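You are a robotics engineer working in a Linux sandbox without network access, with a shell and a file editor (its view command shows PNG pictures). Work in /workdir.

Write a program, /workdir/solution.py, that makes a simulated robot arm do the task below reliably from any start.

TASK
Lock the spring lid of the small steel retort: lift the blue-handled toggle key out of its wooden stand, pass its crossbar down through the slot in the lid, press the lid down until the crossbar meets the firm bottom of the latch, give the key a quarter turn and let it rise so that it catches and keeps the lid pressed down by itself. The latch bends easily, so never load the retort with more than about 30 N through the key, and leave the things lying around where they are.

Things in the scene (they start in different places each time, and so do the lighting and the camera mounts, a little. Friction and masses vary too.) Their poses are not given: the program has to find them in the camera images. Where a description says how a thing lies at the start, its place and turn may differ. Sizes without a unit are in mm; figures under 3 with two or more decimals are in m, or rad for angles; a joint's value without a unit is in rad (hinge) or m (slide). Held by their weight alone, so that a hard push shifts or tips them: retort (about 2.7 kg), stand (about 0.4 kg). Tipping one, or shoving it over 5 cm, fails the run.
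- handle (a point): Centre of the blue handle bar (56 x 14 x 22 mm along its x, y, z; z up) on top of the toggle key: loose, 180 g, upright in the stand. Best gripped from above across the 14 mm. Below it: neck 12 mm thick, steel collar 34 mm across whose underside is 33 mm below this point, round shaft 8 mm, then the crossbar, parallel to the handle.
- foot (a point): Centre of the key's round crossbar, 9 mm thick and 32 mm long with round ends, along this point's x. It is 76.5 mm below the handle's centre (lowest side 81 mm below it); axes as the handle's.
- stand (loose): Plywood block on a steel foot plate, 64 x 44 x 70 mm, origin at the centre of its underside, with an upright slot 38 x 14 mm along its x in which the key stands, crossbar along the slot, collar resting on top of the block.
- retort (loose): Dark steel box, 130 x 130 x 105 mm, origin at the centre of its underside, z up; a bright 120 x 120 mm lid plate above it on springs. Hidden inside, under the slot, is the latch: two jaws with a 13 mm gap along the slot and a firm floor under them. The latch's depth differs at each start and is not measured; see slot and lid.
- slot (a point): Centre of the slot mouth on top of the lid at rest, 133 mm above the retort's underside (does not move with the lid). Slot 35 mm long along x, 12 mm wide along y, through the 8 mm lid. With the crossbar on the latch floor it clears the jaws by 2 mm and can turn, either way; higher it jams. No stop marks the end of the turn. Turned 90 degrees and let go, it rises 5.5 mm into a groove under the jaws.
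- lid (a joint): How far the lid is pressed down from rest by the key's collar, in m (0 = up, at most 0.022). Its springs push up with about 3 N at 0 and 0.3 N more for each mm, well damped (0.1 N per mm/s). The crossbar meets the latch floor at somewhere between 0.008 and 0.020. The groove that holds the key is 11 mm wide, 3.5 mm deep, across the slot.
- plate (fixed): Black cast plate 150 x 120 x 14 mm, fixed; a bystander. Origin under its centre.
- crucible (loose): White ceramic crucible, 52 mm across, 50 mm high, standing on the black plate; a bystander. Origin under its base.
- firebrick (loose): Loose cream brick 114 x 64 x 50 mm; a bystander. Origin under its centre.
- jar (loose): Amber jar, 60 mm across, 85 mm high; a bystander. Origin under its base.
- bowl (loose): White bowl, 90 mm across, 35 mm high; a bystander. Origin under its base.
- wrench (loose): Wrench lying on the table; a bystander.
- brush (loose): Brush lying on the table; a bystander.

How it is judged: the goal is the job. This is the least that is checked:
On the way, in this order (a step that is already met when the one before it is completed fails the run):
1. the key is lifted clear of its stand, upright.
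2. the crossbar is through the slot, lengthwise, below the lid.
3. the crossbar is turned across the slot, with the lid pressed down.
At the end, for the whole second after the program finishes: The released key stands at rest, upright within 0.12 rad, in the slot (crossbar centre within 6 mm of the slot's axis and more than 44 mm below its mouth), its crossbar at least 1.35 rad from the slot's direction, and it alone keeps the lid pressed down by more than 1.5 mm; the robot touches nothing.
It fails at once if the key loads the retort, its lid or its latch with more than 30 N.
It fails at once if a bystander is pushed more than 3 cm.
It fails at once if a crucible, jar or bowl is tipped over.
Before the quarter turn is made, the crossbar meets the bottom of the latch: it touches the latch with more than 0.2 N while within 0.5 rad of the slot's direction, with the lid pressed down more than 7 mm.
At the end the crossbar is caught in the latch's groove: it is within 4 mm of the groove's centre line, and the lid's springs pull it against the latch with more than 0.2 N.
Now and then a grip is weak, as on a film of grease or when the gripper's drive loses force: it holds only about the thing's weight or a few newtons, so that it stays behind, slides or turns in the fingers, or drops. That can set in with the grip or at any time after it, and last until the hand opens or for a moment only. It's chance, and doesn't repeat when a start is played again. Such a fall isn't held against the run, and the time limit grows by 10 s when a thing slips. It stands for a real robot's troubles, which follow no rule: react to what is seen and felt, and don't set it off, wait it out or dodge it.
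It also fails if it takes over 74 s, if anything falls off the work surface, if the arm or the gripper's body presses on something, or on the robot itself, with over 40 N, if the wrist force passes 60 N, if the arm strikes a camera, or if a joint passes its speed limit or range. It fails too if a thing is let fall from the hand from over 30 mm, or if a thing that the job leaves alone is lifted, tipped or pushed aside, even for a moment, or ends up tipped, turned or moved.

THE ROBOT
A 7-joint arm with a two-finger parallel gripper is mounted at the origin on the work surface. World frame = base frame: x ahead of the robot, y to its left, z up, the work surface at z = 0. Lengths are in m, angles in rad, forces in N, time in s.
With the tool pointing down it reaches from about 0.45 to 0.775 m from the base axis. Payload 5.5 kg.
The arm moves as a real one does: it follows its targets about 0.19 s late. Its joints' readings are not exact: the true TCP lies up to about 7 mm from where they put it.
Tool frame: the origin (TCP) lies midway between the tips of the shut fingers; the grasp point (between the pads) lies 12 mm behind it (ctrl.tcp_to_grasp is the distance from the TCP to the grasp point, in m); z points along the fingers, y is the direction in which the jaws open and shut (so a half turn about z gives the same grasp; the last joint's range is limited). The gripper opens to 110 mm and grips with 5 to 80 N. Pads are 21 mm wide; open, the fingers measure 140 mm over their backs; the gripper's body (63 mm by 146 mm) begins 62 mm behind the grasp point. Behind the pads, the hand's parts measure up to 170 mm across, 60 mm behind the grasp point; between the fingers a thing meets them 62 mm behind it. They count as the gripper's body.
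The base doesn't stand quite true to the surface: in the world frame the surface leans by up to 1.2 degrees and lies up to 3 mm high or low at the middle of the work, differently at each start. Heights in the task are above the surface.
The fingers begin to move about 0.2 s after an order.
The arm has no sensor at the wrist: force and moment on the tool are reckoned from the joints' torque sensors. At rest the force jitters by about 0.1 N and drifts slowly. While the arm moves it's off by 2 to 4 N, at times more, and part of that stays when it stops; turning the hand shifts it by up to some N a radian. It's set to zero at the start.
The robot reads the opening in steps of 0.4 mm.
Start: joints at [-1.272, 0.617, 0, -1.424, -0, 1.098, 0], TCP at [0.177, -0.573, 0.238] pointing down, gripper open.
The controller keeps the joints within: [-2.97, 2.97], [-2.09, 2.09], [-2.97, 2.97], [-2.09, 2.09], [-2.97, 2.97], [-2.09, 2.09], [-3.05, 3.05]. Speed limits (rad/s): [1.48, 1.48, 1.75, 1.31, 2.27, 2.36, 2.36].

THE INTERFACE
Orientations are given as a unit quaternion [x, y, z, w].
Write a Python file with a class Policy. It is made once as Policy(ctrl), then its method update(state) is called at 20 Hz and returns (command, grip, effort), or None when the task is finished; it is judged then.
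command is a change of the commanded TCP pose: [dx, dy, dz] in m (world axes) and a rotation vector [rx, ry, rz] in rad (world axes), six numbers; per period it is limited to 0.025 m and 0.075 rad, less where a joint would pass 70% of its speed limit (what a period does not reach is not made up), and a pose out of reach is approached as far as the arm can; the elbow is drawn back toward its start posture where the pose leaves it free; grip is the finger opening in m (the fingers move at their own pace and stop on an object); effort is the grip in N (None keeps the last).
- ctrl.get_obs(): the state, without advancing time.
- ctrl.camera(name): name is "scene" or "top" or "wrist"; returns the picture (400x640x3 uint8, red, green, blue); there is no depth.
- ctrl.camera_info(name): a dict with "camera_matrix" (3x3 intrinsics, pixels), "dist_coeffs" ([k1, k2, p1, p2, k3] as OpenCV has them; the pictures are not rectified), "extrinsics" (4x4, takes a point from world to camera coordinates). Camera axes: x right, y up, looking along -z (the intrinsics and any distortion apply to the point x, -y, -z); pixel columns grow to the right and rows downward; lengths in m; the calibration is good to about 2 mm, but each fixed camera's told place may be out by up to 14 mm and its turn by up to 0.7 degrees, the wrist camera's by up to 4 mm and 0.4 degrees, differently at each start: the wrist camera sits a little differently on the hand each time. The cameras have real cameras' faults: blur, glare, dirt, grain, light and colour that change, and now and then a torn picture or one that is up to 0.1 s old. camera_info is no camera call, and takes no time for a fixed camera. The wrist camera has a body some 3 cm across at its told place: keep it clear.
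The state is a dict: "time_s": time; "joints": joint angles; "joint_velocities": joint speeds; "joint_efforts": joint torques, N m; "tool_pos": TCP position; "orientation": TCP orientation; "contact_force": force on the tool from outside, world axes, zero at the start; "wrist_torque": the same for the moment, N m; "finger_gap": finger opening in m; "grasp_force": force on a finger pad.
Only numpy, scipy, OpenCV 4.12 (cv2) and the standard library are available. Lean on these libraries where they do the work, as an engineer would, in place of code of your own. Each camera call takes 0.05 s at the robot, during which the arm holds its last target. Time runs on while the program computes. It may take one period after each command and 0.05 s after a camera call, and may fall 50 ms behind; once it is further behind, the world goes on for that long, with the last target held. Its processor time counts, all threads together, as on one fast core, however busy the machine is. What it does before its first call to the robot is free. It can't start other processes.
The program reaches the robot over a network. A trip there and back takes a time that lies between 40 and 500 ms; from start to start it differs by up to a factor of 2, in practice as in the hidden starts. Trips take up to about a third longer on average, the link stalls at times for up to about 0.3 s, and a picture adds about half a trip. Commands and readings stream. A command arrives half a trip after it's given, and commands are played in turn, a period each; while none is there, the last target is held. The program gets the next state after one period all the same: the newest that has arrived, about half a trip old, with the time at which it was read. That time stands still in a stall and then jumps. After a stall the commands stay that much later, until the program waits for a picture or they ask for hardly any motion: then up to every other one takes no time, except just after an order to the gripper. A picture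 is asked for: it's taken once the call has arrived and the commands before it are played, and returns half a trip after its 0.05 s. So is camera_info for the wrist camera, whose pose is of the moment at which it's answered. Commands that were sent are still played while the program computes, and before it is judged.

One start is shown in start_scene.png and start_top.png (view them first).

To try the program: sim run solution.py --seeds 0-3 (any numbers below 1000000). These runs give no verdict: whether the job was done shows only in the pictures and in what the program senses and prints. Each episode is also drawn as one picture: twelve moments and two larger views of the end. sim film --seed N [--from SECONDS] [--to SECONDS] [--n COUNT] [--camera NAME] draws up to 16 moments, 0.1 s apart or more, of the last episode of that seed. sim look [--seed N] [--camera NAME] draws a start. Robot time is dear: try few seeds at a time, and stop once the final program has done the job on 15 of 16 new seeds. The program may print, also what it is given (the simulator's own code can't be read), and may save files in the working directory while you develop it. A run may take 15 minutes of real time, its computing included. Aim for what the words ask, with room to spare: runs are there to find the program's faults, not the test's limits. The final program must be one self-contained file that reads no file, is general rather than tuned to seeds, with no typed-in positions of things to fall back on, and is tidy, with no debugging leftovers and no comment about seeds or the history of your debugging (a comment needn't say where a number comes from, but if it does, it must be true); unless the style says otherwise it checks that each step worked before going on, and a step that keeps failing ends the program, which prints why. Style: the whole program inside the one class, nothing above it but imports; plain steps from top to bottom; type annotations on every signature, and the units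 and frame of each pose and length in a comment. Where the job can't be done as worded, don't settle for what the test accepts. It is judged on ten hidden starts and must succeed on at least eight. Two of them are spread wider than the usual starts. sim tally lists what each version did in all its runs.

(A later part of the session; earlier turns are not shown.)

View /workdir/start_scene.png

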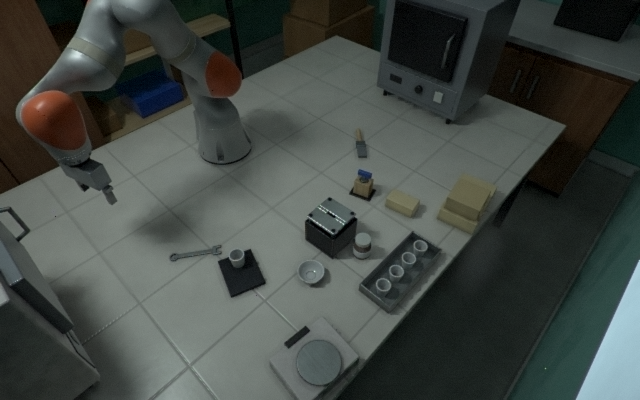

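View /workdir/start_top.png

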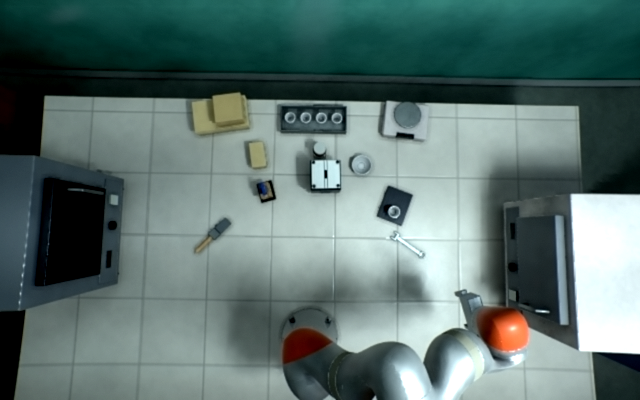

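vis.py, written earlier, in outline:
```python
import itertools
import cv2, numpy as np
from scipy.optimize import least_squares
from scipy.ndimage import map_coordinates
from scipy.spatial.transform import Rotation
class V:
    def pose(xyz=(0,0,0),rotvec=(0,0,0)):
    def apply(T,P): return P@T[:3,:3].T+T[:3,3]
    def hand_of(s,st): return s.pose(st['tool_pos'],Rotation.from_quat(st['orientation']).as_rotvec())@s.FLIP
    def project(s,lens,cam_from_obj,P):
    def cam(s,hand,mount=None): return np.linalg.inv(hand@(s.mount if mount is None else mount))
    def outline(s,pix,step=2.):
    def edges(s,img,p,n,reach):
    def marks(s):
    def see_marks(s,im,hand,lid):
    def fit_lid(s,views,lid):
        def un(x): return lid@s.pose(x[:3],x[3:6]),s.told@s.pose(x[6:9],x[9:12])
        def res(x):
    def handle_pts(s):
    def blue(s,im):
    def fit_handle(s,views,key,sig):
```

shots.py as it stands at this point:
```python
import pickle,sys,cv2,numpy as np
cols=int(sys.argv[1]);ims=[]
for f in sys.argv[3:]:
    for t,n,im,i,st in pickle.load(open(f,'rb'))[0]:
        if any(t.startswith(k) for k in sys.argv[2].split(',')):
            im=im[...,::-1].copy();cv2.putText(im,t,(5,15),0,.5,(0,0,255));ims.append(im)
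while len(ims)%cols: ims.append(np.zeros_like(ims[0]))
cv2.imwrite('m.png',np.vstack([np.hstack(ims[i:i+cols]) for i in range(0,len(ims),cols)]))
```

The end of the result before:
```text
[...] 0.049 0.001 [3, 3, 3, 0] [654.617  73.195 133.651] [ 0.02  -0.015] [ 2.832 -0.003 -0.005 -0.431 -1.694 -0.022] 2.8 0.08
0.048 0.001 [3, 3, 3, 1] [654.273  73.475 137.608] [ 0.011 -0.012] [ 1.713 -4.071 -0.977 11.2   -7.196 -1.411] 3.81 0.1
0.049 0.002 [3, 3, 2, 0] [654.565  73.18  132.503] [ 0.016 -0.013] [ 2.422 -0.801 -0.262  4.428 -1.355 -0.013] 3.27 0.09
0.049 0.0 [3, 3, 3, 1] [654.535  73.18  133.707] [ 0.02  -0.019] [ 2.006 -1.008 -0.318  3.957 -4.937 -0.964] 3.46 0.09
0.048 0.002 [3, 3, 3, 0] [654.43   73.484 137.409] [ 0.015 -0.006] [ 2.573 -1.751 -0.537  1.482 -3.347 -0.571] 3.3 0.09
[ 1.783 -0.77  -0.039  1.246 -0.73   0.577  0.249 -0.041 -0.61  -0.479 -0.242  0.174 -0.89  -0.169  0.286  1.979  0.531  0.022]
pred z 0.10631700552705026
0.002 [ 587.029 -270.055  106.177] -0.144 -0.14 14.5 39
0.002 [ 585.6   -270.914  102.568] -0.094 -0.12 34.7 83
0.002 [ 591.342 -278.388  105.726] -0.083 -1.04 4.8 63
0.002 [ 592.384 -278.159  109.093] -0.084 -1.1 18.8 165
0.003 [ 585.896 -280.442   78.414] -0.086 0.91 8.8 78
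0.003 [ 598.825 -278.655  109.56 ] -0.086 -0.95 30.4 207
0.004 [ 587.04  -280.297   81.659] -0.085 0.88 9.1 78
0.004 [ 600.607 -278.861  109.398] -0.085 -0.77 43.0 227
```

```bash
cd /workdir; cat > a.py <<'E'
from vis import *
import pickle,glob,coarse,time
np.set_printoptions(precision=3,suppress=True,linewidth=150)
rows=[]
def crop(v,im,c,pts,w=24,Z=6):
    x,y=np.round(c).astype(int);o=cv2.copyMakeBorder(im,100,100,100,100,0)[y-w+100:y+w+100,x-w+100:x+w+100].astype(float);o=(255*(o/o.max())**.7).astype(np.uint8)[...,::-1]
    o=cv2.resize(o,None,fx=Z,fy=Z,interpolation=cv2.INTER_CUBIC)
    h=cv2.convexHull(((pts-[x-w,y-w]+.5)*Z-.5).round().astype(np.int32));cv2.polylines(o,[h],True,(0,0,255));return o
for f in sorted(glob.glob('d/ex*')):
    sh={t:(im,i,st) for t,n,im,i,st in pickle.load(open(f,'rb'))[0]}
    v=V();v.verbose=0;im,i,st=sh['lid0'];v.lens=i;v.told=v.mount=np.linalg.inv(i['extrinsics']@v.hand_of(st))
    r,G=coarse.rect(im,i,.133,st['tool_pos'][:2],(.035,.035),.001);g=r.mean(2);P=G[g<.5*np.median(g)]
    n,l,stt,c=cv2.connectedComponentsWithStats((g<.5*np.median(g)).astype(np.uint8));k=1+np.argmax(stt[1:,4]);P=G[l==k]
    H=v.hand_of(st);lid=v.pose(P.mean(0),(0,0,np.arctan2(H[1,0],H[0,0])))
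    for it in range(3):
        views=[(v.hand_of(sh[t][2]),v.see_marks(sh[t][0],v.hand_of(sh[t][2]),lid)) for t in('lid0','lid1','lid3','lid4')]
        lid,v.mount,r=v.fit_lid(views,lid)
    row=[]
    for t,(h,m) in list(zip(('lid0','lid1','lid3','lid4'),views))[:3]:
        for k in list(m)[:3]:
            p=v.project(v.lens,v.cam(h)@lid,v.marks()[k]);row.append(crop(v,sh[t][0],p.mean(0),p,26,4))
    row+=[row[0]*0]*(9-len(row));rows.append(np.hstack(row))
    H=v.hand_of(sh['key0'][2]);key=H.copy();key[:3,:3]=lid[:3,:3]@Rotation.from_rotvec([0,0,np.arctan2(H[1,0],H[0,0])-np.arctan2(lid[1,0],lid[0,0])]).as_matrix()
    key[2,3]=lid[2,3]-.03-lid[:2,2]@(key[:2,3]-lid[:2,3]);ts=['key0','key1','key2']
    for it in range(3):
        key,r=v.fit_handle([(v.blue(sh[t][0]),v.hand_of(sh[t][2])) for t in ts],key,[.02,.02,.003,.002,.002,.3])
    row=[]
    for t in ts:
        p=v.project(v.lens,v.cam(v.hand_of(sh[t][2]))@key,v.handle_pts());row.append(crop(v,sh[t][0],p.mean(0),p,78,4)[96:-96])
    rows.append(np.hstack(row))
cv2.imwrite('m.png',np.vstack(rows))
E
python3 a.py
```

View /workdir/m.png

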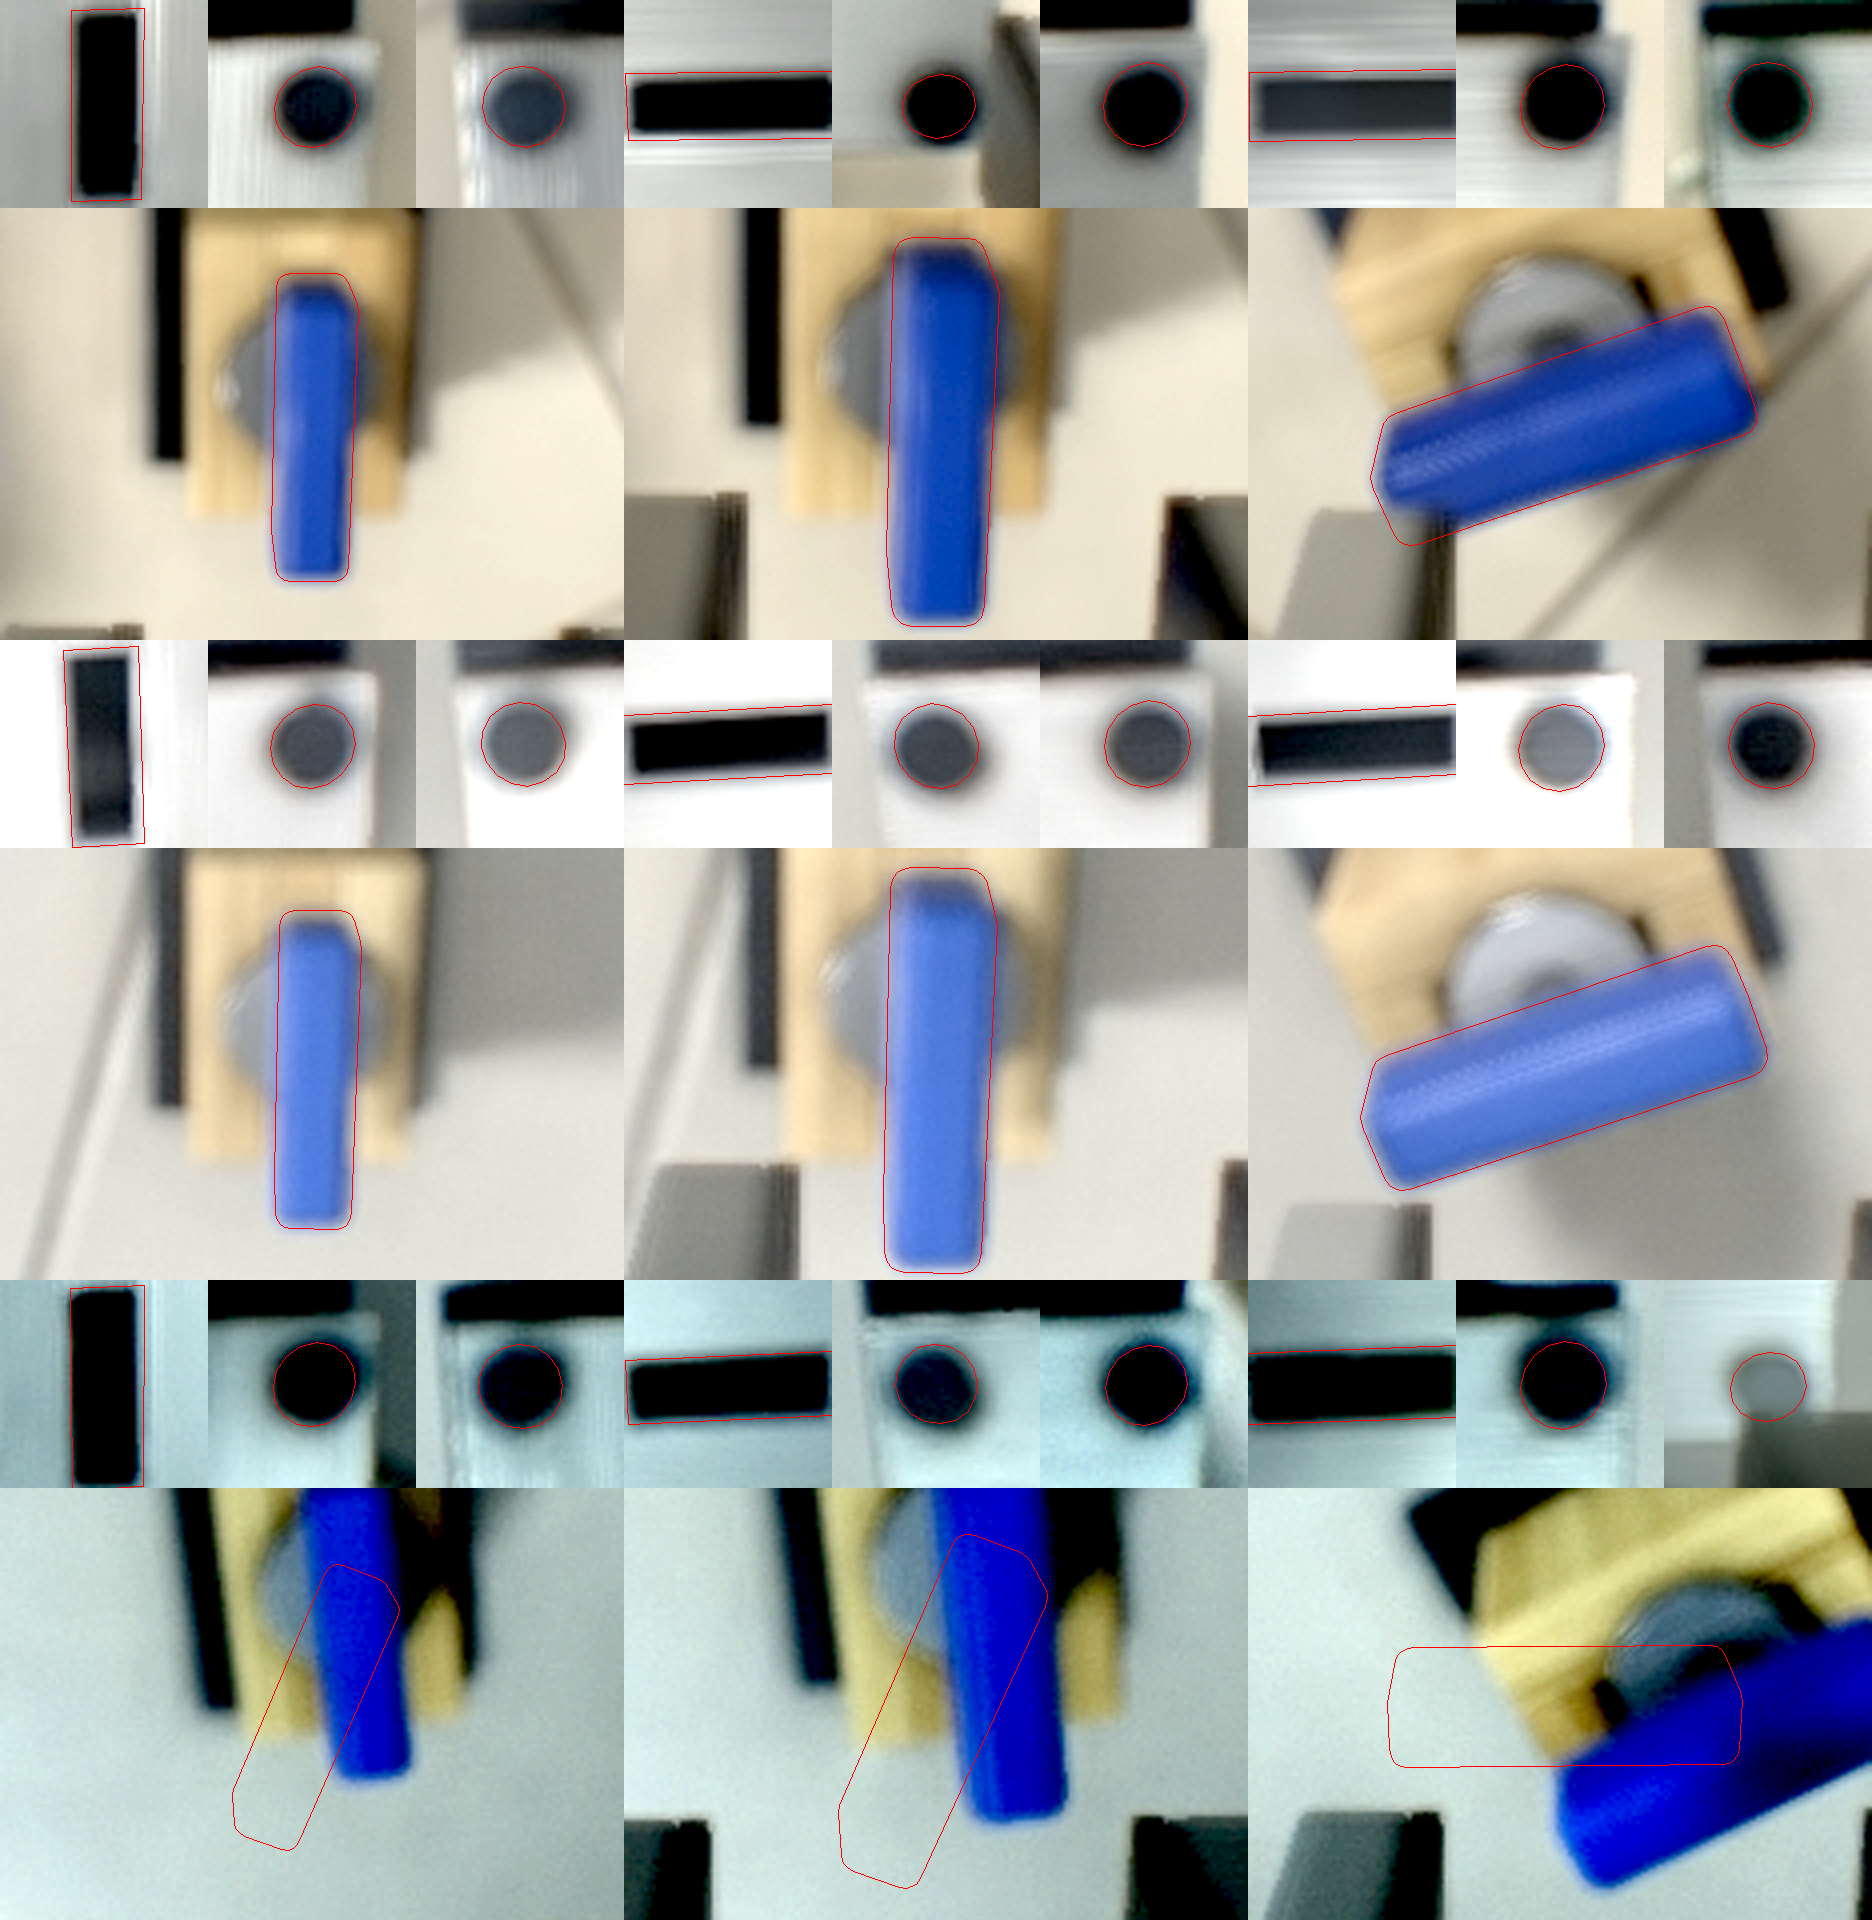

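```bash
cd /workdir; cat > ex2.py <<'E'
import pickle,time
E
cat vis.py >> ex2.py; sed -n '2,/^if __name__/p' coarse.py | head -n -1 >> ex2.py; cat >> ex2.py <<'E'
class Policy(V):
    verbose=0
    def __init__(s,ctrl):
        s.c=ctrl; s.g=s.run(); s.grip=.0; s.eff=40; s.shots=[]; s.log=[];s.tag=''
    def update(s,st):
        s.st=st
        if not s.log: s.T=s.hand_of(st)
        s.log.append((st,s.T.copy(),s.tag))
        try: T=next(s.g)
        except StopIteration:
            pickle.dump((s.shots,s.log),open('d/e2_%d.pkl'%(time.time()*10),'wb')); return None
        d=np.r_[T[:3,3]-s.T[:3,3],Rotation.from_matrix(T[:3,:3]@s.T[:3,:3].T).as_rotvec()];s.T=T
        return d,s.grip,s.eff
    def wait(s,t):
        for _ in range(int(t*20)): yield s.T
    def move(s,G,v=.35,w=1.4):
        A=s.T;rv=Rotation.from_matrix(G[:3,:3]@A[:3,:3].T).as_rotvec()
        n=int(20*max(1.57*np.linalg.norm(G[:3,3]-A[:3,3])/v,1.57*np.linalg.norm(rv)/w,.4))
        for i in range(1,n+1):
            f=.5-.5*np.cos(np.pi*i/n);T=s.pose(rotvec=rv*f)@A;T[:3,3]=A[:3,3]+f*(G[:3,3]-A[:3,3]);yield T
    def shot(s,tag,n='wrist'):
        im=s.c.camera(n);st=s.c.get_obs();s.shots.append((tag,n,im,s.lens if n=='wrist' else s.c.camera_info(n),st))
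        print(tag,round(st['time_s'],2),(st['tool_pos']-s.T[:3,3])*1e3,st['contact_force'],st['finger_gap'],st['grasp_force'])
        return im,s.hand_of(st)
    def look(s,tag,G):
        s.tag=tag;yield from s.move(G); yield from s.wait(.5); return s.shot(tag)
    def run(s):
        np.set_printoptions(precision=3,suppress=True)
        P=s.pose
        s.lens=s.c.camera_info('wrist');s.told=s.mount=np.linalg.inv(s.lens['extrinsics']@s.T)
        im,_=s.shot('top','top'); s.shot('scene','scene');i=s.c.camera_info('top')
        (_,ly,L),_,_=find_lid(im,i);_,_,K,ky,_=find_key(im,i);print(L,ly,K,ky)
        lid=P(L,(0,0,ly));views=[]
        for a in(-1.57,0,1.57):
            views.append((yield from s.look('lid',lid@P((0,0,.1),(0,0,a)))))
            if a<0:
                r,G=rect(views[0][0],dict(s.lens,extrinsics=s.cam(views[0][1])),.133,L[:2],(.03,.03),.001);g=r.mean(2)
                n,l,stt,c=cv2.connectedComponentsWithStats((g<.5*np.median(g)).astype(np.uint8));k=1+np.argmin(abs(stt[1:,4]-380));lid[:3,3]=G[l==k].mean(0)
        for it in range(3):
            m=[(h,s.see_marks(im,h,lid)) for im,h in views];lid,s.mount,r=s.fit_lid(m,lid);print([len(x[1]) for x in m],lid[:3,3],lid[:2,2],r.x[6:]*1e3,r.cost)
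        ly=np.arctan2(lid[1,0],lid[0,0])
        key=lid@P(rotvec=(0,0,ky-ly));key[:2,3]=K;key[2,3]=lid[2,3]-.03-lid[:2,2]@(key[:2,3]-lid[:2,3]);print(key[:3,3])
        s.grip=.08;views=[]
        yield from s.move(key@P((0,0,.12),(0,0,1.4)))
        im,h=yield from s.look('key',key@P((0,0,.07),(0,0,1.4)));views.append((s.blue(im),h))
        r,G=rect(views[0][0],dict(s.lens,extrinsics=s.cam(h)),key[2,3],key[:2,3],(.06,.06),.001);Q=G[r>.5*r.max()][:,:2]
        w,v=np.linalg.eigh(np.cov(Q.T));key=key@P(rotvec=(0,0,np.arctan(v[1,1]/v[0,1])-ky));key[:2,3]=Q.mean(0)
        im,h=yield from s.look('key',key@P((0,0,.06)));views.append((s.blue(im),h))
        key,r=s.fit_handle(views,key,[.02,.02,.003,.002,.002,.3]);print(key[:3,3],r.cost,r.x[6])
        s.grip=.04
        yield from s.look('open',key@P((0,0,-.0125)))
        s.grip=0;yield from s.wait(.8);s.shot('held')
        yield from s.look('held',key@P((0,0,.12)))
        yield from s.look('held',lid@P((0,0,.081-.0125+.025)))
        yield from s.look('held',lid@P((0,0,.081-.0125+.006)))
        f0=s.st['contact_force'].copy();s.tag='insert'
        for z in np.r_[np.arange(.006,-.012,-.0003),np.arange(-.012,-.046,-.0006),np.arange(-.046,-.073,-.0001)]:
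            yield lid@P((0,0,.081-.0125+z));d=-(z+.048)
            if s.st['contact_force'][2]-f0[2]>(5 if d<-.002 else 3+300*d+4) or np.linalg.norm((s.st['contact_force']-f0)[:2])>12: break
        print('stop',d);s.tag='hold';yield from s.wait(1);s.shot('bottom')
        if d<.006: return
        s.tag='back';yield from s.move(s.T@P((0,0,.0015)));yield from s.wait(.6)
        s.tag='turn';yield from s.move(s.T@P(rotvec=(0,0,1.571)),w=.8);yield from s.wait(.6);s.shot('turned');s.tag='rise'
        for k in range(36):
            yield s.T@P((0,0,.0001))
        yield from s.wait(.6);s.shot('risen');s.tag='open';s.grip=.06;yield from s.wait(1);s.shot('released')
        yield from s.look('end',s.T@P((0,0,.07)))
E
sim run ex2.py --seeds 3-4; python3 shots.py 4 lid,open,held,bottom,released,end d/e2*
```

View /workdir/m.png

```text
seed 3: ran (46.56 s, 0.35 s of it while the program computed)
  peaks (forces smoothed over 0.04 s; joint_speed as a share of its limit): {'wrist_N': 31.3, 'joint_speed': 0.56}
  printed:
    top 0.37 [-0.005  0.032 -0.018] [-0.034  0.038  0.024] 0.110376 0.0
    scene 0.67 [-0.048 -0.029  0.014] [-0.015 -0.005  0.042] 0.110376 0.0
    [0.467 0.04  0.133] 0.10471975511965977 [ 0.459 -0.236] -0.37516501050930035
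    lid 4.53 [-0.013  0.003 -0.002] [-1.454 -1.876 -0.573] 0.000378 0.0
    lid 7.08 [-0.034  0.021 -0.001] [-1.606 -1.174 -0.058] 0.000378 0.0
    lid 9.68 [-0.03   0.047 -0.003] [-2.196 -2.774 -1.274] 0.000378 0.0
    [3, 3, 5] [0.463 0.056 0.128] [-0.007  0.007] [-0.125 -0.921 -0.297  3.624 -1.052 -2.102] 2.9897972228936025
    [3, 3, 4] [0.463 0.056 0.128] [-0.02   0.001] [ 0.703 -0.306 -0.102  0.82   2.052 -0.347] 2.7169137349349475
    [3, 3, 4] [0.463 0.056 0.128] [-0.019  0.002] [ 0.737 -0.306 -0.102  0.84   2.091 -0.282] 2.8461056817943358
    [ 0.459 -0.236  0.098]
    key 12.46 [-0.025 -0.012  0.031] [-1.564 -1.404 -0.509] 0.080136 0.0
    key 14.78 [-0.054  0.011 -0.037] [-1.619 -1.485 -1.401] 0.080136 0.0
    [ 0.459 -0.219  0.096] 29.8959770624659 -0.4166544673325468
    open 16.14 [-0.024 -0.011  0.067] [-0.363 -1.353  0.466] 0.040068 0.0
    held 17.23 [-0.023 -0.047  0.046] [-1.159 -1.281  2.799] 0.013986 39.9770987033844
    held 18.58 [-0.073  0.025 -0.129] [ 0.799 -1.846 -4.034] 0.013986 39.976481795310974
    held 20.59 [-0.076 -0.055 -0.053] [-2.339 -1.815 -3.358] 0.013986 39.97659087181091
    held 21.77 [-0.069 -0.056 -0.017] [-0.731 -1.283 -1.162] 0.013986 39.97666418552399
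    stop 0.009800000000000336
    bottom 34.95 [0.208 0.036 0.542] [-7.445 -0.441 30.278] 0.013986 39.97726857662201
    turned 39.97 [0.172 0.029 0.12 ] [-0.573 -0.793  4.306] 0.013986 39.97623860836029
    risen 42.67 [0.094 0.052 0.075] [-1.288 -1.424  1.072] 0.013986 39.97641384601593
    released 44.0 [-0.043  0.016 -0.015] [-1.857 -1.724 -1.88 ] 0.060102 0.0
    end 45.19 [-0.008 -0.009 -0.002] [-2.146 -1.857 -2.79 ] 0.060102 0.0
seed 4: ran (45.06 s, 0.39 s of it while the program computed)
  peaks (forces smoothed over 0.04 s; joint_speed as a share of its limit): {'wrist_N': 25.5, 'joint_speed': 0.55}
  printed:
    top 0.22 [-0.07  -0.014  0.01 ] [ 0.033 -0.006  0.089] 0.110376 0.0
    scene 0.38 [-0.077  0.009  0.007] [-0.034  0.018  0.012] 0.110376 0.0
    [0.53  0.049 0.133] -0.41887902047863906 [ 0.464 -0.225] -0.42933262129311567
    lid 4.51 [-0.039 -0.013 -0.031] [0.291 0.939 0.178] 0.000378 0.0
    lid 6.97 [-0.053 -0.013 -0.051] [ 2.045 -1.674  0.785] 0.000378 0.0
    lid 9.42 [-0.019  0.017  0.022] [4.051 0.637 0.72 ] 0.000378 0.0
    [4, 5, 5] [0.536 0.052 0.131] [0.018 0.002] [-0.227 -1.626 -0.506  3.357 -1.336 -1.159] 3.135150430296173
    [4, 4, 5] [0.536 0.052 0.131] [0.015 0.011] [-0.089 -1.364 -0.435  2.433 -0.724 -1.157] 1.8274170731471384
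    [4, 5, 5] [0.536 0.052 0.131] [0.017 0.004] [-0.185 -1.552 -0.486  3.143 -1.135 -1.123] 2.1035649554389164
    [ 0.464 -0.225  0.104]
    key 12.07 [-0.024  0.005  0.046] [6.261 1.523 1.171] 0.080136 0.0
    key 14.32 [-0.028 -0.015 -0.004] [2.841 0.181 1.118] 0.080136 0.0
    [ 0.472 -0.225  0.104] 11.875981059302486 -1.1079728764472498
    open 15.42 [-0.031 -0.022  0.06 ] [ 3.1   -1.019  1.141] 0.040068 0.0
    held 16.44 [-0.024  0.003  0.007] [ 2.635 -1.198  2.051] 0.013986 39.96793270111084
    held 17.69 [-0.075  0.012 -0.121] [ 4.119  0.632 -2.732] 0.013986 39.99995470046997
    held 19.65 [-0.09  -0.045 -0.064] [ 2.584 -0.856 -1.444] 0.013986 40.00018894672394
    held 20.73 [-0.09   0.009 -0.055] [ 3.459  0.161 -0.206] 0.013986 40.00001013278961
    stop 0.009800000000000336
    bottom 33.81 [ 0.222 -0.027  0.649] [-3.854 -0.275 24.839] 0.013986 39.99996542930603
    turned 38.8 [0.193 0.034 0.151] [6.393 0.038 5.93 ] 0.013986 40.000017285346985
    risen 41.44 [0.165 0.066 0.161] [6.248 1.111 3.508] 0.013986 39.99994933605194
    released 42.64 [-0.048  0.024 -0.004] [ 5.86   0.734 -0.407] 0.060102 0.0
    end 43.72 [-0.024 -0.008 -0.07 ] [ 5.139  2.267 -0.957] 0.060102 0.0
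seed 3 drawn, picture: /workdir/pics/film_6_3.png
seed 4 drawn, picture: /workdir/pics/film_6_4.png
2 run
```

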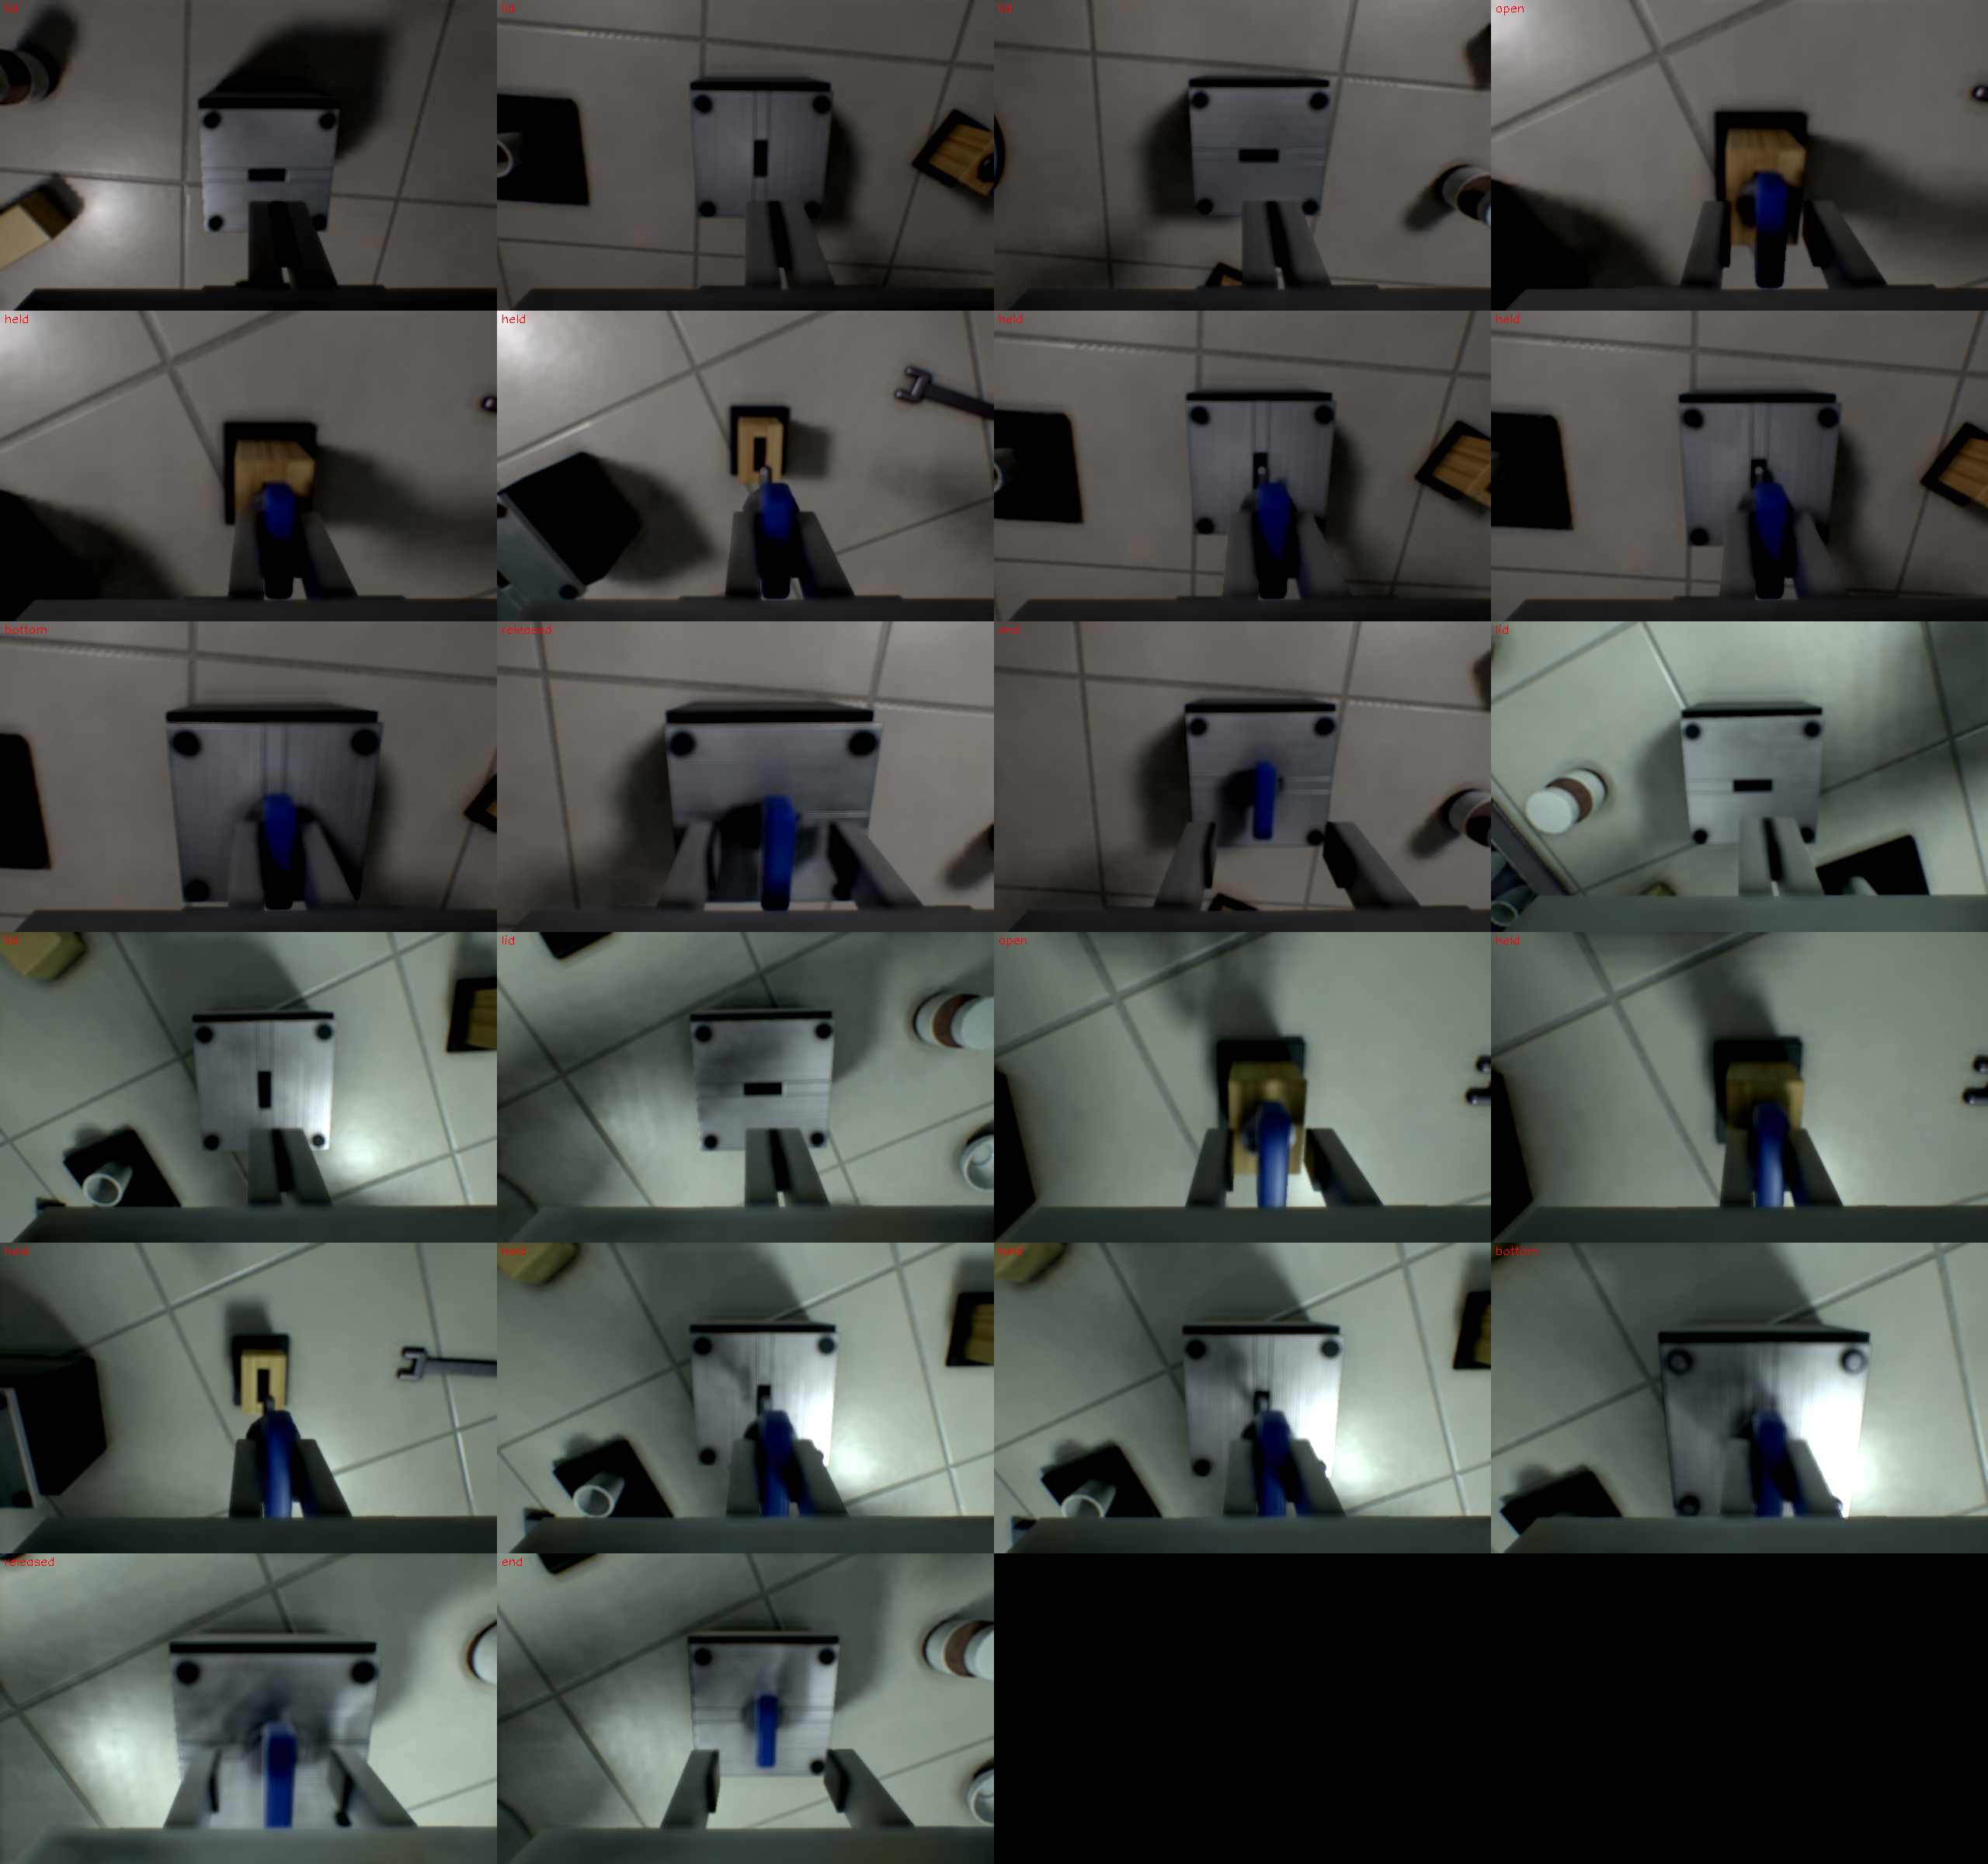

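```bash
cd /workdir; cat > plot.py <<'E'
import pickle,sys,cv2,numpy as np
rows=[]
for f in sys.argv[2:]:
    log=pickle.load(open(f,'rb'))[1];t0=float(sys.argv[1]);log=[l for l in log if l[0]['time_s']>t0]
    t=np.array([l[0]['time_s'] for l in log]);F=np.array([l[0]['contact_force'] for l in log]);z=np.array([l[0]['tool_pos'][2] for l in log]);zc=np.array([l[1][2,3] for l in log])
    im=np.full((480,1900,3),255,np.uint8);X=(t-t[0])/(t[-1]-t[0])*1860+30
    for v in range(-10,35,5): cv2.line(im,(30,340-v*10),(1900,340-v*10),(210,)*3);cv2.putText(im,str(v),(0,345-v*10),0,.4,0)
    for s in range(int(t[0])+1,int(t[-1])+1,2): cv2.putText(im,str(s),(int(np.interp(s,t,X)),470),0,.4,0)
    for y,c in[(F[:,0],(0,0,255)),(F[:,1],(0,160,0)),(F[:,2],(255,0,0)),((z-z[len(z)//2:].min())*1e3,(0,0,0)),(np.array([l[0]['grasp_force'] for l in log])/2,(200,0,200))]: cv2.polylines(im,[np.c_[X,340-10*y].astype(np.int32)],False,c)
    for i in range(1,len(log)):
        if log[i][2]!=log[i-1][2]: cv2.putText(im,log[i][2],(int(X[i]),15+i%4*12),0,.45,0);cv2.line(im,(int(X[i]),0),(int(X[i]),460),(170,)*3)
    rows.append(im)
cv2.imwrite('m.png',np.vstack(rows))
E
python3 plot.py 20 d/e2*; python3 -c "
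import pickle,glob,numpy as np
np.set_printoptions(precision=2,suppress=True)
for f in sorted(glob.glob('d/e2*')):
  log=pickle.load(open(f,'rb'))[1];i=[l[2] for l in log].index('hold');z0=log[i][1][2,3]
  for st,T,tag in log[i-14:i+45]:print(tag,'%.2f %.2f %.2f'%(st['time_s'],(T[2,3]-z0)*1e3,(st['tool_pos'][2]-z0)*1e3),st['contact_force'],st['wrist_torque'])
"
```

View /workdir/m.png

```text
insert 32.99 1.30 2.08 [-2.43 -0.44  4.19] [0.07 0.34 0.04]
insert 33.06 1.20 1.97 [-2.31 -0.17  4.32] [0.08 0.35 0.04]
insert 33.09 1.10 1.90 [-2.53  0.    4.51] [0.09 0.36 0.03]
insert 33.16 1.00 1.77 [-2.43 -0.11  4.47] [0.09 0.36 0.03]
insert 33.21 0.90 1.67 [-2.48 -0.02  4.33] [0.09 0.34 0.03]
insert 33.25 0.80 1.59 [-2.39  0.09  4.35] [0.11 0.34 0.02]
insert 33.30 0.70 1.52 [-2.33  0.17  4.27] [0.1  0.35 0.02]
insert 33.36 0.60 1.35 [-2.52 -0.14  4.49] [0.1  0.36 0.03]
insert 33.41 0.50 1.31 [-2.51 -0.39  4.4 ] [0.07 0.35 0.05]
insert 33.45 0.40 1.20 [-2.62 -0.41  4.38] [0.08 0.36 0.05]
insert 33.50 0.30 1.11 [-2.7  -0.32  4.19] [0.08 0.35 0.04]
insert 33.54 0.20 1.01 [-2.55 -0.36  4.2 ] [0.08 0.35 0.05]
insert 33.58 0.10 0.92 [-2.86 -0.43  5.87] [0.06 0.38 0.04]
insert 33.64 0.00 0.88 [-3.56 -0.38  9.21] [0.06 0.51 0.04]
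hold 33.71 0.00 0.82 [-4.19 -0.3  12.7 ] [0.04 0.65 0.03]
hold 33.76 0.00 0.75 [-4.72 -0.51 15.62] [0.02 0.77 0.04]
hold 33.79 0.00 0.74 [-5.03 -0.5  17.57] [0.02 0.85 0.03]
hold 33.84 0.00 0.70 [-5.63 -0.47 21.73] [-0.    0.99  0.03]
hold 33.90 0.00 0.63 [-6.55 -0.5  25.67] [-0.02  1.17  0.03]
hold 33.93 0.00 0.62 [-6.76 -0.55 27.02] [-0.03  1.23  0.03]
hold 34.01 0.00 0.62 [-7.3  -0.53 28.78] [-0.03  1.32  0.02]
hold 34.06 0.00 0.59 [-7.3  -0.59 29.37] [-0.03  1.34  0.03]
hold 34.11 0.00 0.60 [-7.45 -0.56 29.85] [-0.04  1.36  0.03]
hold 34.12 0.00 0.61 [-7.44 -0.56 29.88] [-0.04  1.38  0.03]
hold 34.17 0.00 0.62 [-7.52 -0.53 30.1 ] [-0.03  1.38  0.02]
hold 34.26 0.00 0.58 [-7.47 -0.52 30.2 ] [-0.04  1.4   0.02]
hold 34.28 0.00 0.56 [-7.52 -0.51 30.26] [-0.04  1.4   0.03]
hold 34.33 0.00 0.58 [-7.46 -0.5  30.18] [-0.04  1.4   0.03]
hold 34.40 0.00 0.60 [-7.54 -0.48 30.3 ] [-0.03  1.4   0.02]
hold 34.46 0.00 0.61 [-7.55 -0.5  30.4 ] [-0.04  1.41  0.02]
hold 34.50 0.00 0.61 [-7.53 -0.53 30.3 ] [-0.04  1.4   0.02]
hold 34.55 0.00 0.59 [-7.46 -0.49 30.4 ] [-0.04  1.39  0.02]
hold 34.61 0.00 0.58 [-7.48 -0.52 30.3 ] [-0.03  1.4   0.02]
hold 34.64 0.00 0.60 [-7.51 -0.52 30.32] [-0.03  1.41  0.03]
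back 34.99 0.06 0.59 [-7.47 -0.47 30.29] [-0.04  1.4   0.02]
back 35.04 0.22 0.59 [-7.51 -0.46 30.27] [-0.03  1.39  0.03]
back 35.08 0.46 0.59 [-7.52 -0.47 30.31] [-0.03  1.39  0.03]
back 35.14 0.75 0.58 [-7.47 -0.51 30.27] [-0.04  1.4   0.03]
back 35.19 1.04 0.57 [-7.37 -0.51 29.89] [-0.04  1.38  0.03]
back 35.25 1.28 0.61 [-7.23 -0.47 28.14] [-0.03  1.33  0.03]
back 35.29 1.44 0.65 [-6.93 -0.46 25.68] [-0.02  1.29  0.02]
back 35.34 1.50 0.71 [-5.92 -0.32 20.65] [-0.    1.04  0.02]
back 35.39 1.50 0.78 [-4.43 -0.17 14.24] [0.04 0.73 0.02]
back 35.43 1.50 0.89 [-3.18 -0.12  8.91] [0.07 0.45 0.03]
back 35.48 1.50 0.99 [-1.97 -0.11  3.93] [0.09 0.17 0.02]
back 35.55 1.50 1.22 [-1.54 -0.01  3.27] [0.09 0.09 0.03]
back 35.60 1.50 1.34 [-1.22 -0.1   3.12] [0.09 0.05 0.02]
back 35.65 1.50 1.45 [-1.26 -0.36  3.27] [0.06 0.07 0.03]
back 35.70 1.50 1.53 [-1.19 -0.37  3.47] [0.07 0.07 0.03]
back 35.73 1.50 1.54 [-1.03 -0.37  3.44] [0.06 0.06 0.04]
back 35.79 1.50 1.56 [-0.94 -0.42  3.39] [0.07 0.05 0.04]
back 35.85 1.50 1.57 [-0.95 -0.32  3.36] [0.06 0.04 0.03]
back 35.88 1.50 1.60 [-0.96 -0.32  3.45] [0.07 0.05 0.04]
back 35.94 1.50 1.61 [-0.97 -0.38  3.42] [0.06 0.04 0.03]
turn 35.99 1.50 1.57 [-0.98 -0.38  3.33] [0.08 0.05 0.03]
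turn 36.05 1.50 1.61 [-0.93 -0.37  3.29] [0.07 0.04 0.03]
turn 36.10 1.50 1.60 [-0.93 -0.35  3.33] [0.07 0.04 0.04]
turn 36.14 1.50 1.58 [-0.91 -0.39  3.35] [0.06 0.03 0.03]
turn 36.18 1.50 1.61 [-0.91 -0.31  3.3 ] [0.07 0.03 0.03]
insert 31.93 1.30 2.04 [ 0.56 -0.4   5.4 ] [-0.11 -0.08 -0.06]
insert 31.98 1.20 1.94 [ 0.53 -0.2   5.47] [-0.08 -0.07 -0.05]
insert 32.02 1.10 1.84 [ 0.57 -0.15  5.57] [-0.06 -0.07 -0.05]
insert 32.08 1.00 1.70 [ 0.13 -0.43  5.61] [-0.11 -0.   -0.06]
insert 32.13 0.90 1.59 [-0.08 -0.57  5.43] [-0.13  0.03 -0.07]
insert 32.17 0.80 1.57 [-0.13 -0.7   5.53] [-0.16  0.05 -0.08]
insert 32.23 0.70 1.43 [-0.16 -0.54  5.58] [-0.13  0.04 -0.06]
insert 32.28 0.60 1.36 [-0.14 -0.5   5.23] [-0.13  0.06 -0.07]
insert 32.33 0.50 1.22 [-0.26 -0.12  5.12] [-0.08  0.1  -0.04]
insert 32.38 0.40 1.15 [-0.14 -0.09  4.96] [-0.07  0.08 -0.04]
insert 32.42 0.30 1.05 [-0.2  -0.09  5.12] [-0.07  0.09 -0.04]
insert 32.48 0.20 0.97 [-0.47 -0.08  7.09] [-0.08  0.15 -0.04]
insert 32.51 0.10 0.90 [-0.7  -0.15  8.12] [-0.08  0.21 -0.04]
insert 32.58 0.00 0.87 [-1.06 -0.11 11.13] [-0.09  0.32 -0.04]
hold 32.62 0.00 0.80 [-1.5  -0.04 13.53] [-0.08  0.44 -0.03]
hold 32.67 0.00 0.78 [-1.98 -0.02 15.97] [-0.08  0.56 -0.03]
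hold 32.73 0.00 0.72 [-2.23 -0.17 18.41] [-0.11  0.63 -0.03]
hold 32.77 0.00 0.73 [-2.72 -0.22 20.76] [-0.12  0.76 -0.04]
hold 32.82 0.00 0.68 [-3.11 -0.17 22.11] [-0.13  0.84 -0.03]
hold 32.88 0.00 0.66 [-3.47 -0.16 23.36] [-0.12  0.92 -0.03]
hold 32.93 0.00 0.64 [-3.66 -0.29 24.  ] [-0.15  0.96 -0.03]
hold 32.98 0.00 0.66 [-3.59 -0.23 24.15] [-0.14  0.97 -0.04]
hold 33.03 0.00 0.65 [-3.68 -0.22 24.36] [-0.15  0.99 -0.04]
hold 33.08 0.00 0.64 [-3.72 -0.26 24.5 ] [-0.15  1.   -0.03]
hold 33.12 0.00 0.64 [-3.79 -0.34 24.56] [-0.14  1.01 -0.03]
hold 33.18 0.00 0.63 [-3.79 -0.28 24.6 ] [-0.15  1.01 -0.04]
hold 33.23 0.00 0.67 [-3.83 -0.31 24.66] [-0.15  1.01 -0.04]
hold 33.27 0.00 0.65 [-3.86 -0.32 24.63] [-0.15  1.01 -0.03]
hold 33.33 0.00 0.67 [-3.74 -0.26 24.62] [-0.15  1.   -0.04]
hold 33.38 0.00 0.62 [-3.76 -0.3  24.64] [-0.15  1.01 -0.03]
hold 33.41 0.00 0.63 [-3.8  -0.28 24.68] [-0.15  1.01 -0.03]
hold 33.48 0.00 0.63 [-3.79 -0.23 24.66] [-0.14  1.02 -0.03]
hold 33.53 0.00 0.67 [-3.8  -0.25 24.76] [-0.14  1.   -0.04]
hold 33.58 0.00 0.63 [-3.8  -0.31 24.76] [-0.15  1.02 -0.04]
back 33.84 0.06 0.63 [-3.85 -0.3  24.78] [-0.16  1.03 -0.03]
back 33.84 0.22 0.63 [-3.85 -0.3  24.78] [-0.16  1.03 -0.03]
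back 33.84 0.46 0.63 [-3.85 -0.3  24.78] [-0.16  1.03 -0.03]
back 33.84 0.75 0.63 [-3.85 -0.3  24.78] [-0.16  1.03 -0.03]
back 33.84 1.04 0.63 [-3.85 -0.3  24.78] [-0.16  1.03 -0.03]
back 34.10 1.28 0.66 [-3.71 -0.29 23.79] [-0.16  1.01 -0.03]
back 34.16 1.44 0.67 [-3.63 -0.29 23.66] [-0.14  0.99 -0.03]
back 34.20 1.50 0.66 [-3.53 -0.28 23.07] [-0.15  0.96 -0.04]
back 34.26 1.50 0.73 [-2.88 -0.18 20.25] [-0.13  0.83 -0.02]
back 34.30 1.50 0.75 [-2.37 -0.17 16.99] [-0.11  0.64 -0.03]
back 34.36 1.50 0.85 [-0.89 -0.07 11.16] [-0.08  0.29 -0.03]
back 34.40 1.50 0.93 [-0.18  0.17  7.2 ] [-0.03  0.1  -0.02]
back 34.43 1.50 1.03 [0.27 0.25 5.1 ] [-0.02 -0.03 -0.01]
back 34.51 1.50 1.26 [0.61 0.11 4.33] [-0.03 -0.1  -0.03]
back 34.54 1.50 1.36 [0.67 0.08 4.15] [-0.05 -0.08 -0.01]
back 34.61 1.50 1.50 [0.78 0.03 4.41] [-0.06 -0.12 -0.03]
back 34.64 1.50 1.54 [0.66 0.03 4.43] [-0.06 -0.1  -0.03]
back 34.71 1.50 1.58 [0.74 0.03 4.49] [-0.05 -0.11 -0.03]
back 34.74 1.50 1.63 [0.77 0.03 4.4 ] [-0.06 -0.11 -0.03]
back 34.81 1.50 1.62 [0.8  0.02 4.25] [-0.05 -0.09 -0.02]
turn 34.86 1.50 1.65 [0.78 0.02 4.23] [-0.07 -0.11 -0.03]
turn 34.91 1.50 1.64 [0.75 0.01 4.29] [-0.06 -0.1  -0.03]
turn 34.95 1.50 1.67 [0.78 0.02 4.31] [-0.06 -0.1  -0.03]
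turn 35.01 1.50 1.63 [ 0.83 -0.05  4.28] [-0.06 -0.11 -0.03]
turn 35.04 1.50 1.62 [ 0.84 -0.18  4.28] [-0.11 -0.1  -0.04]
```

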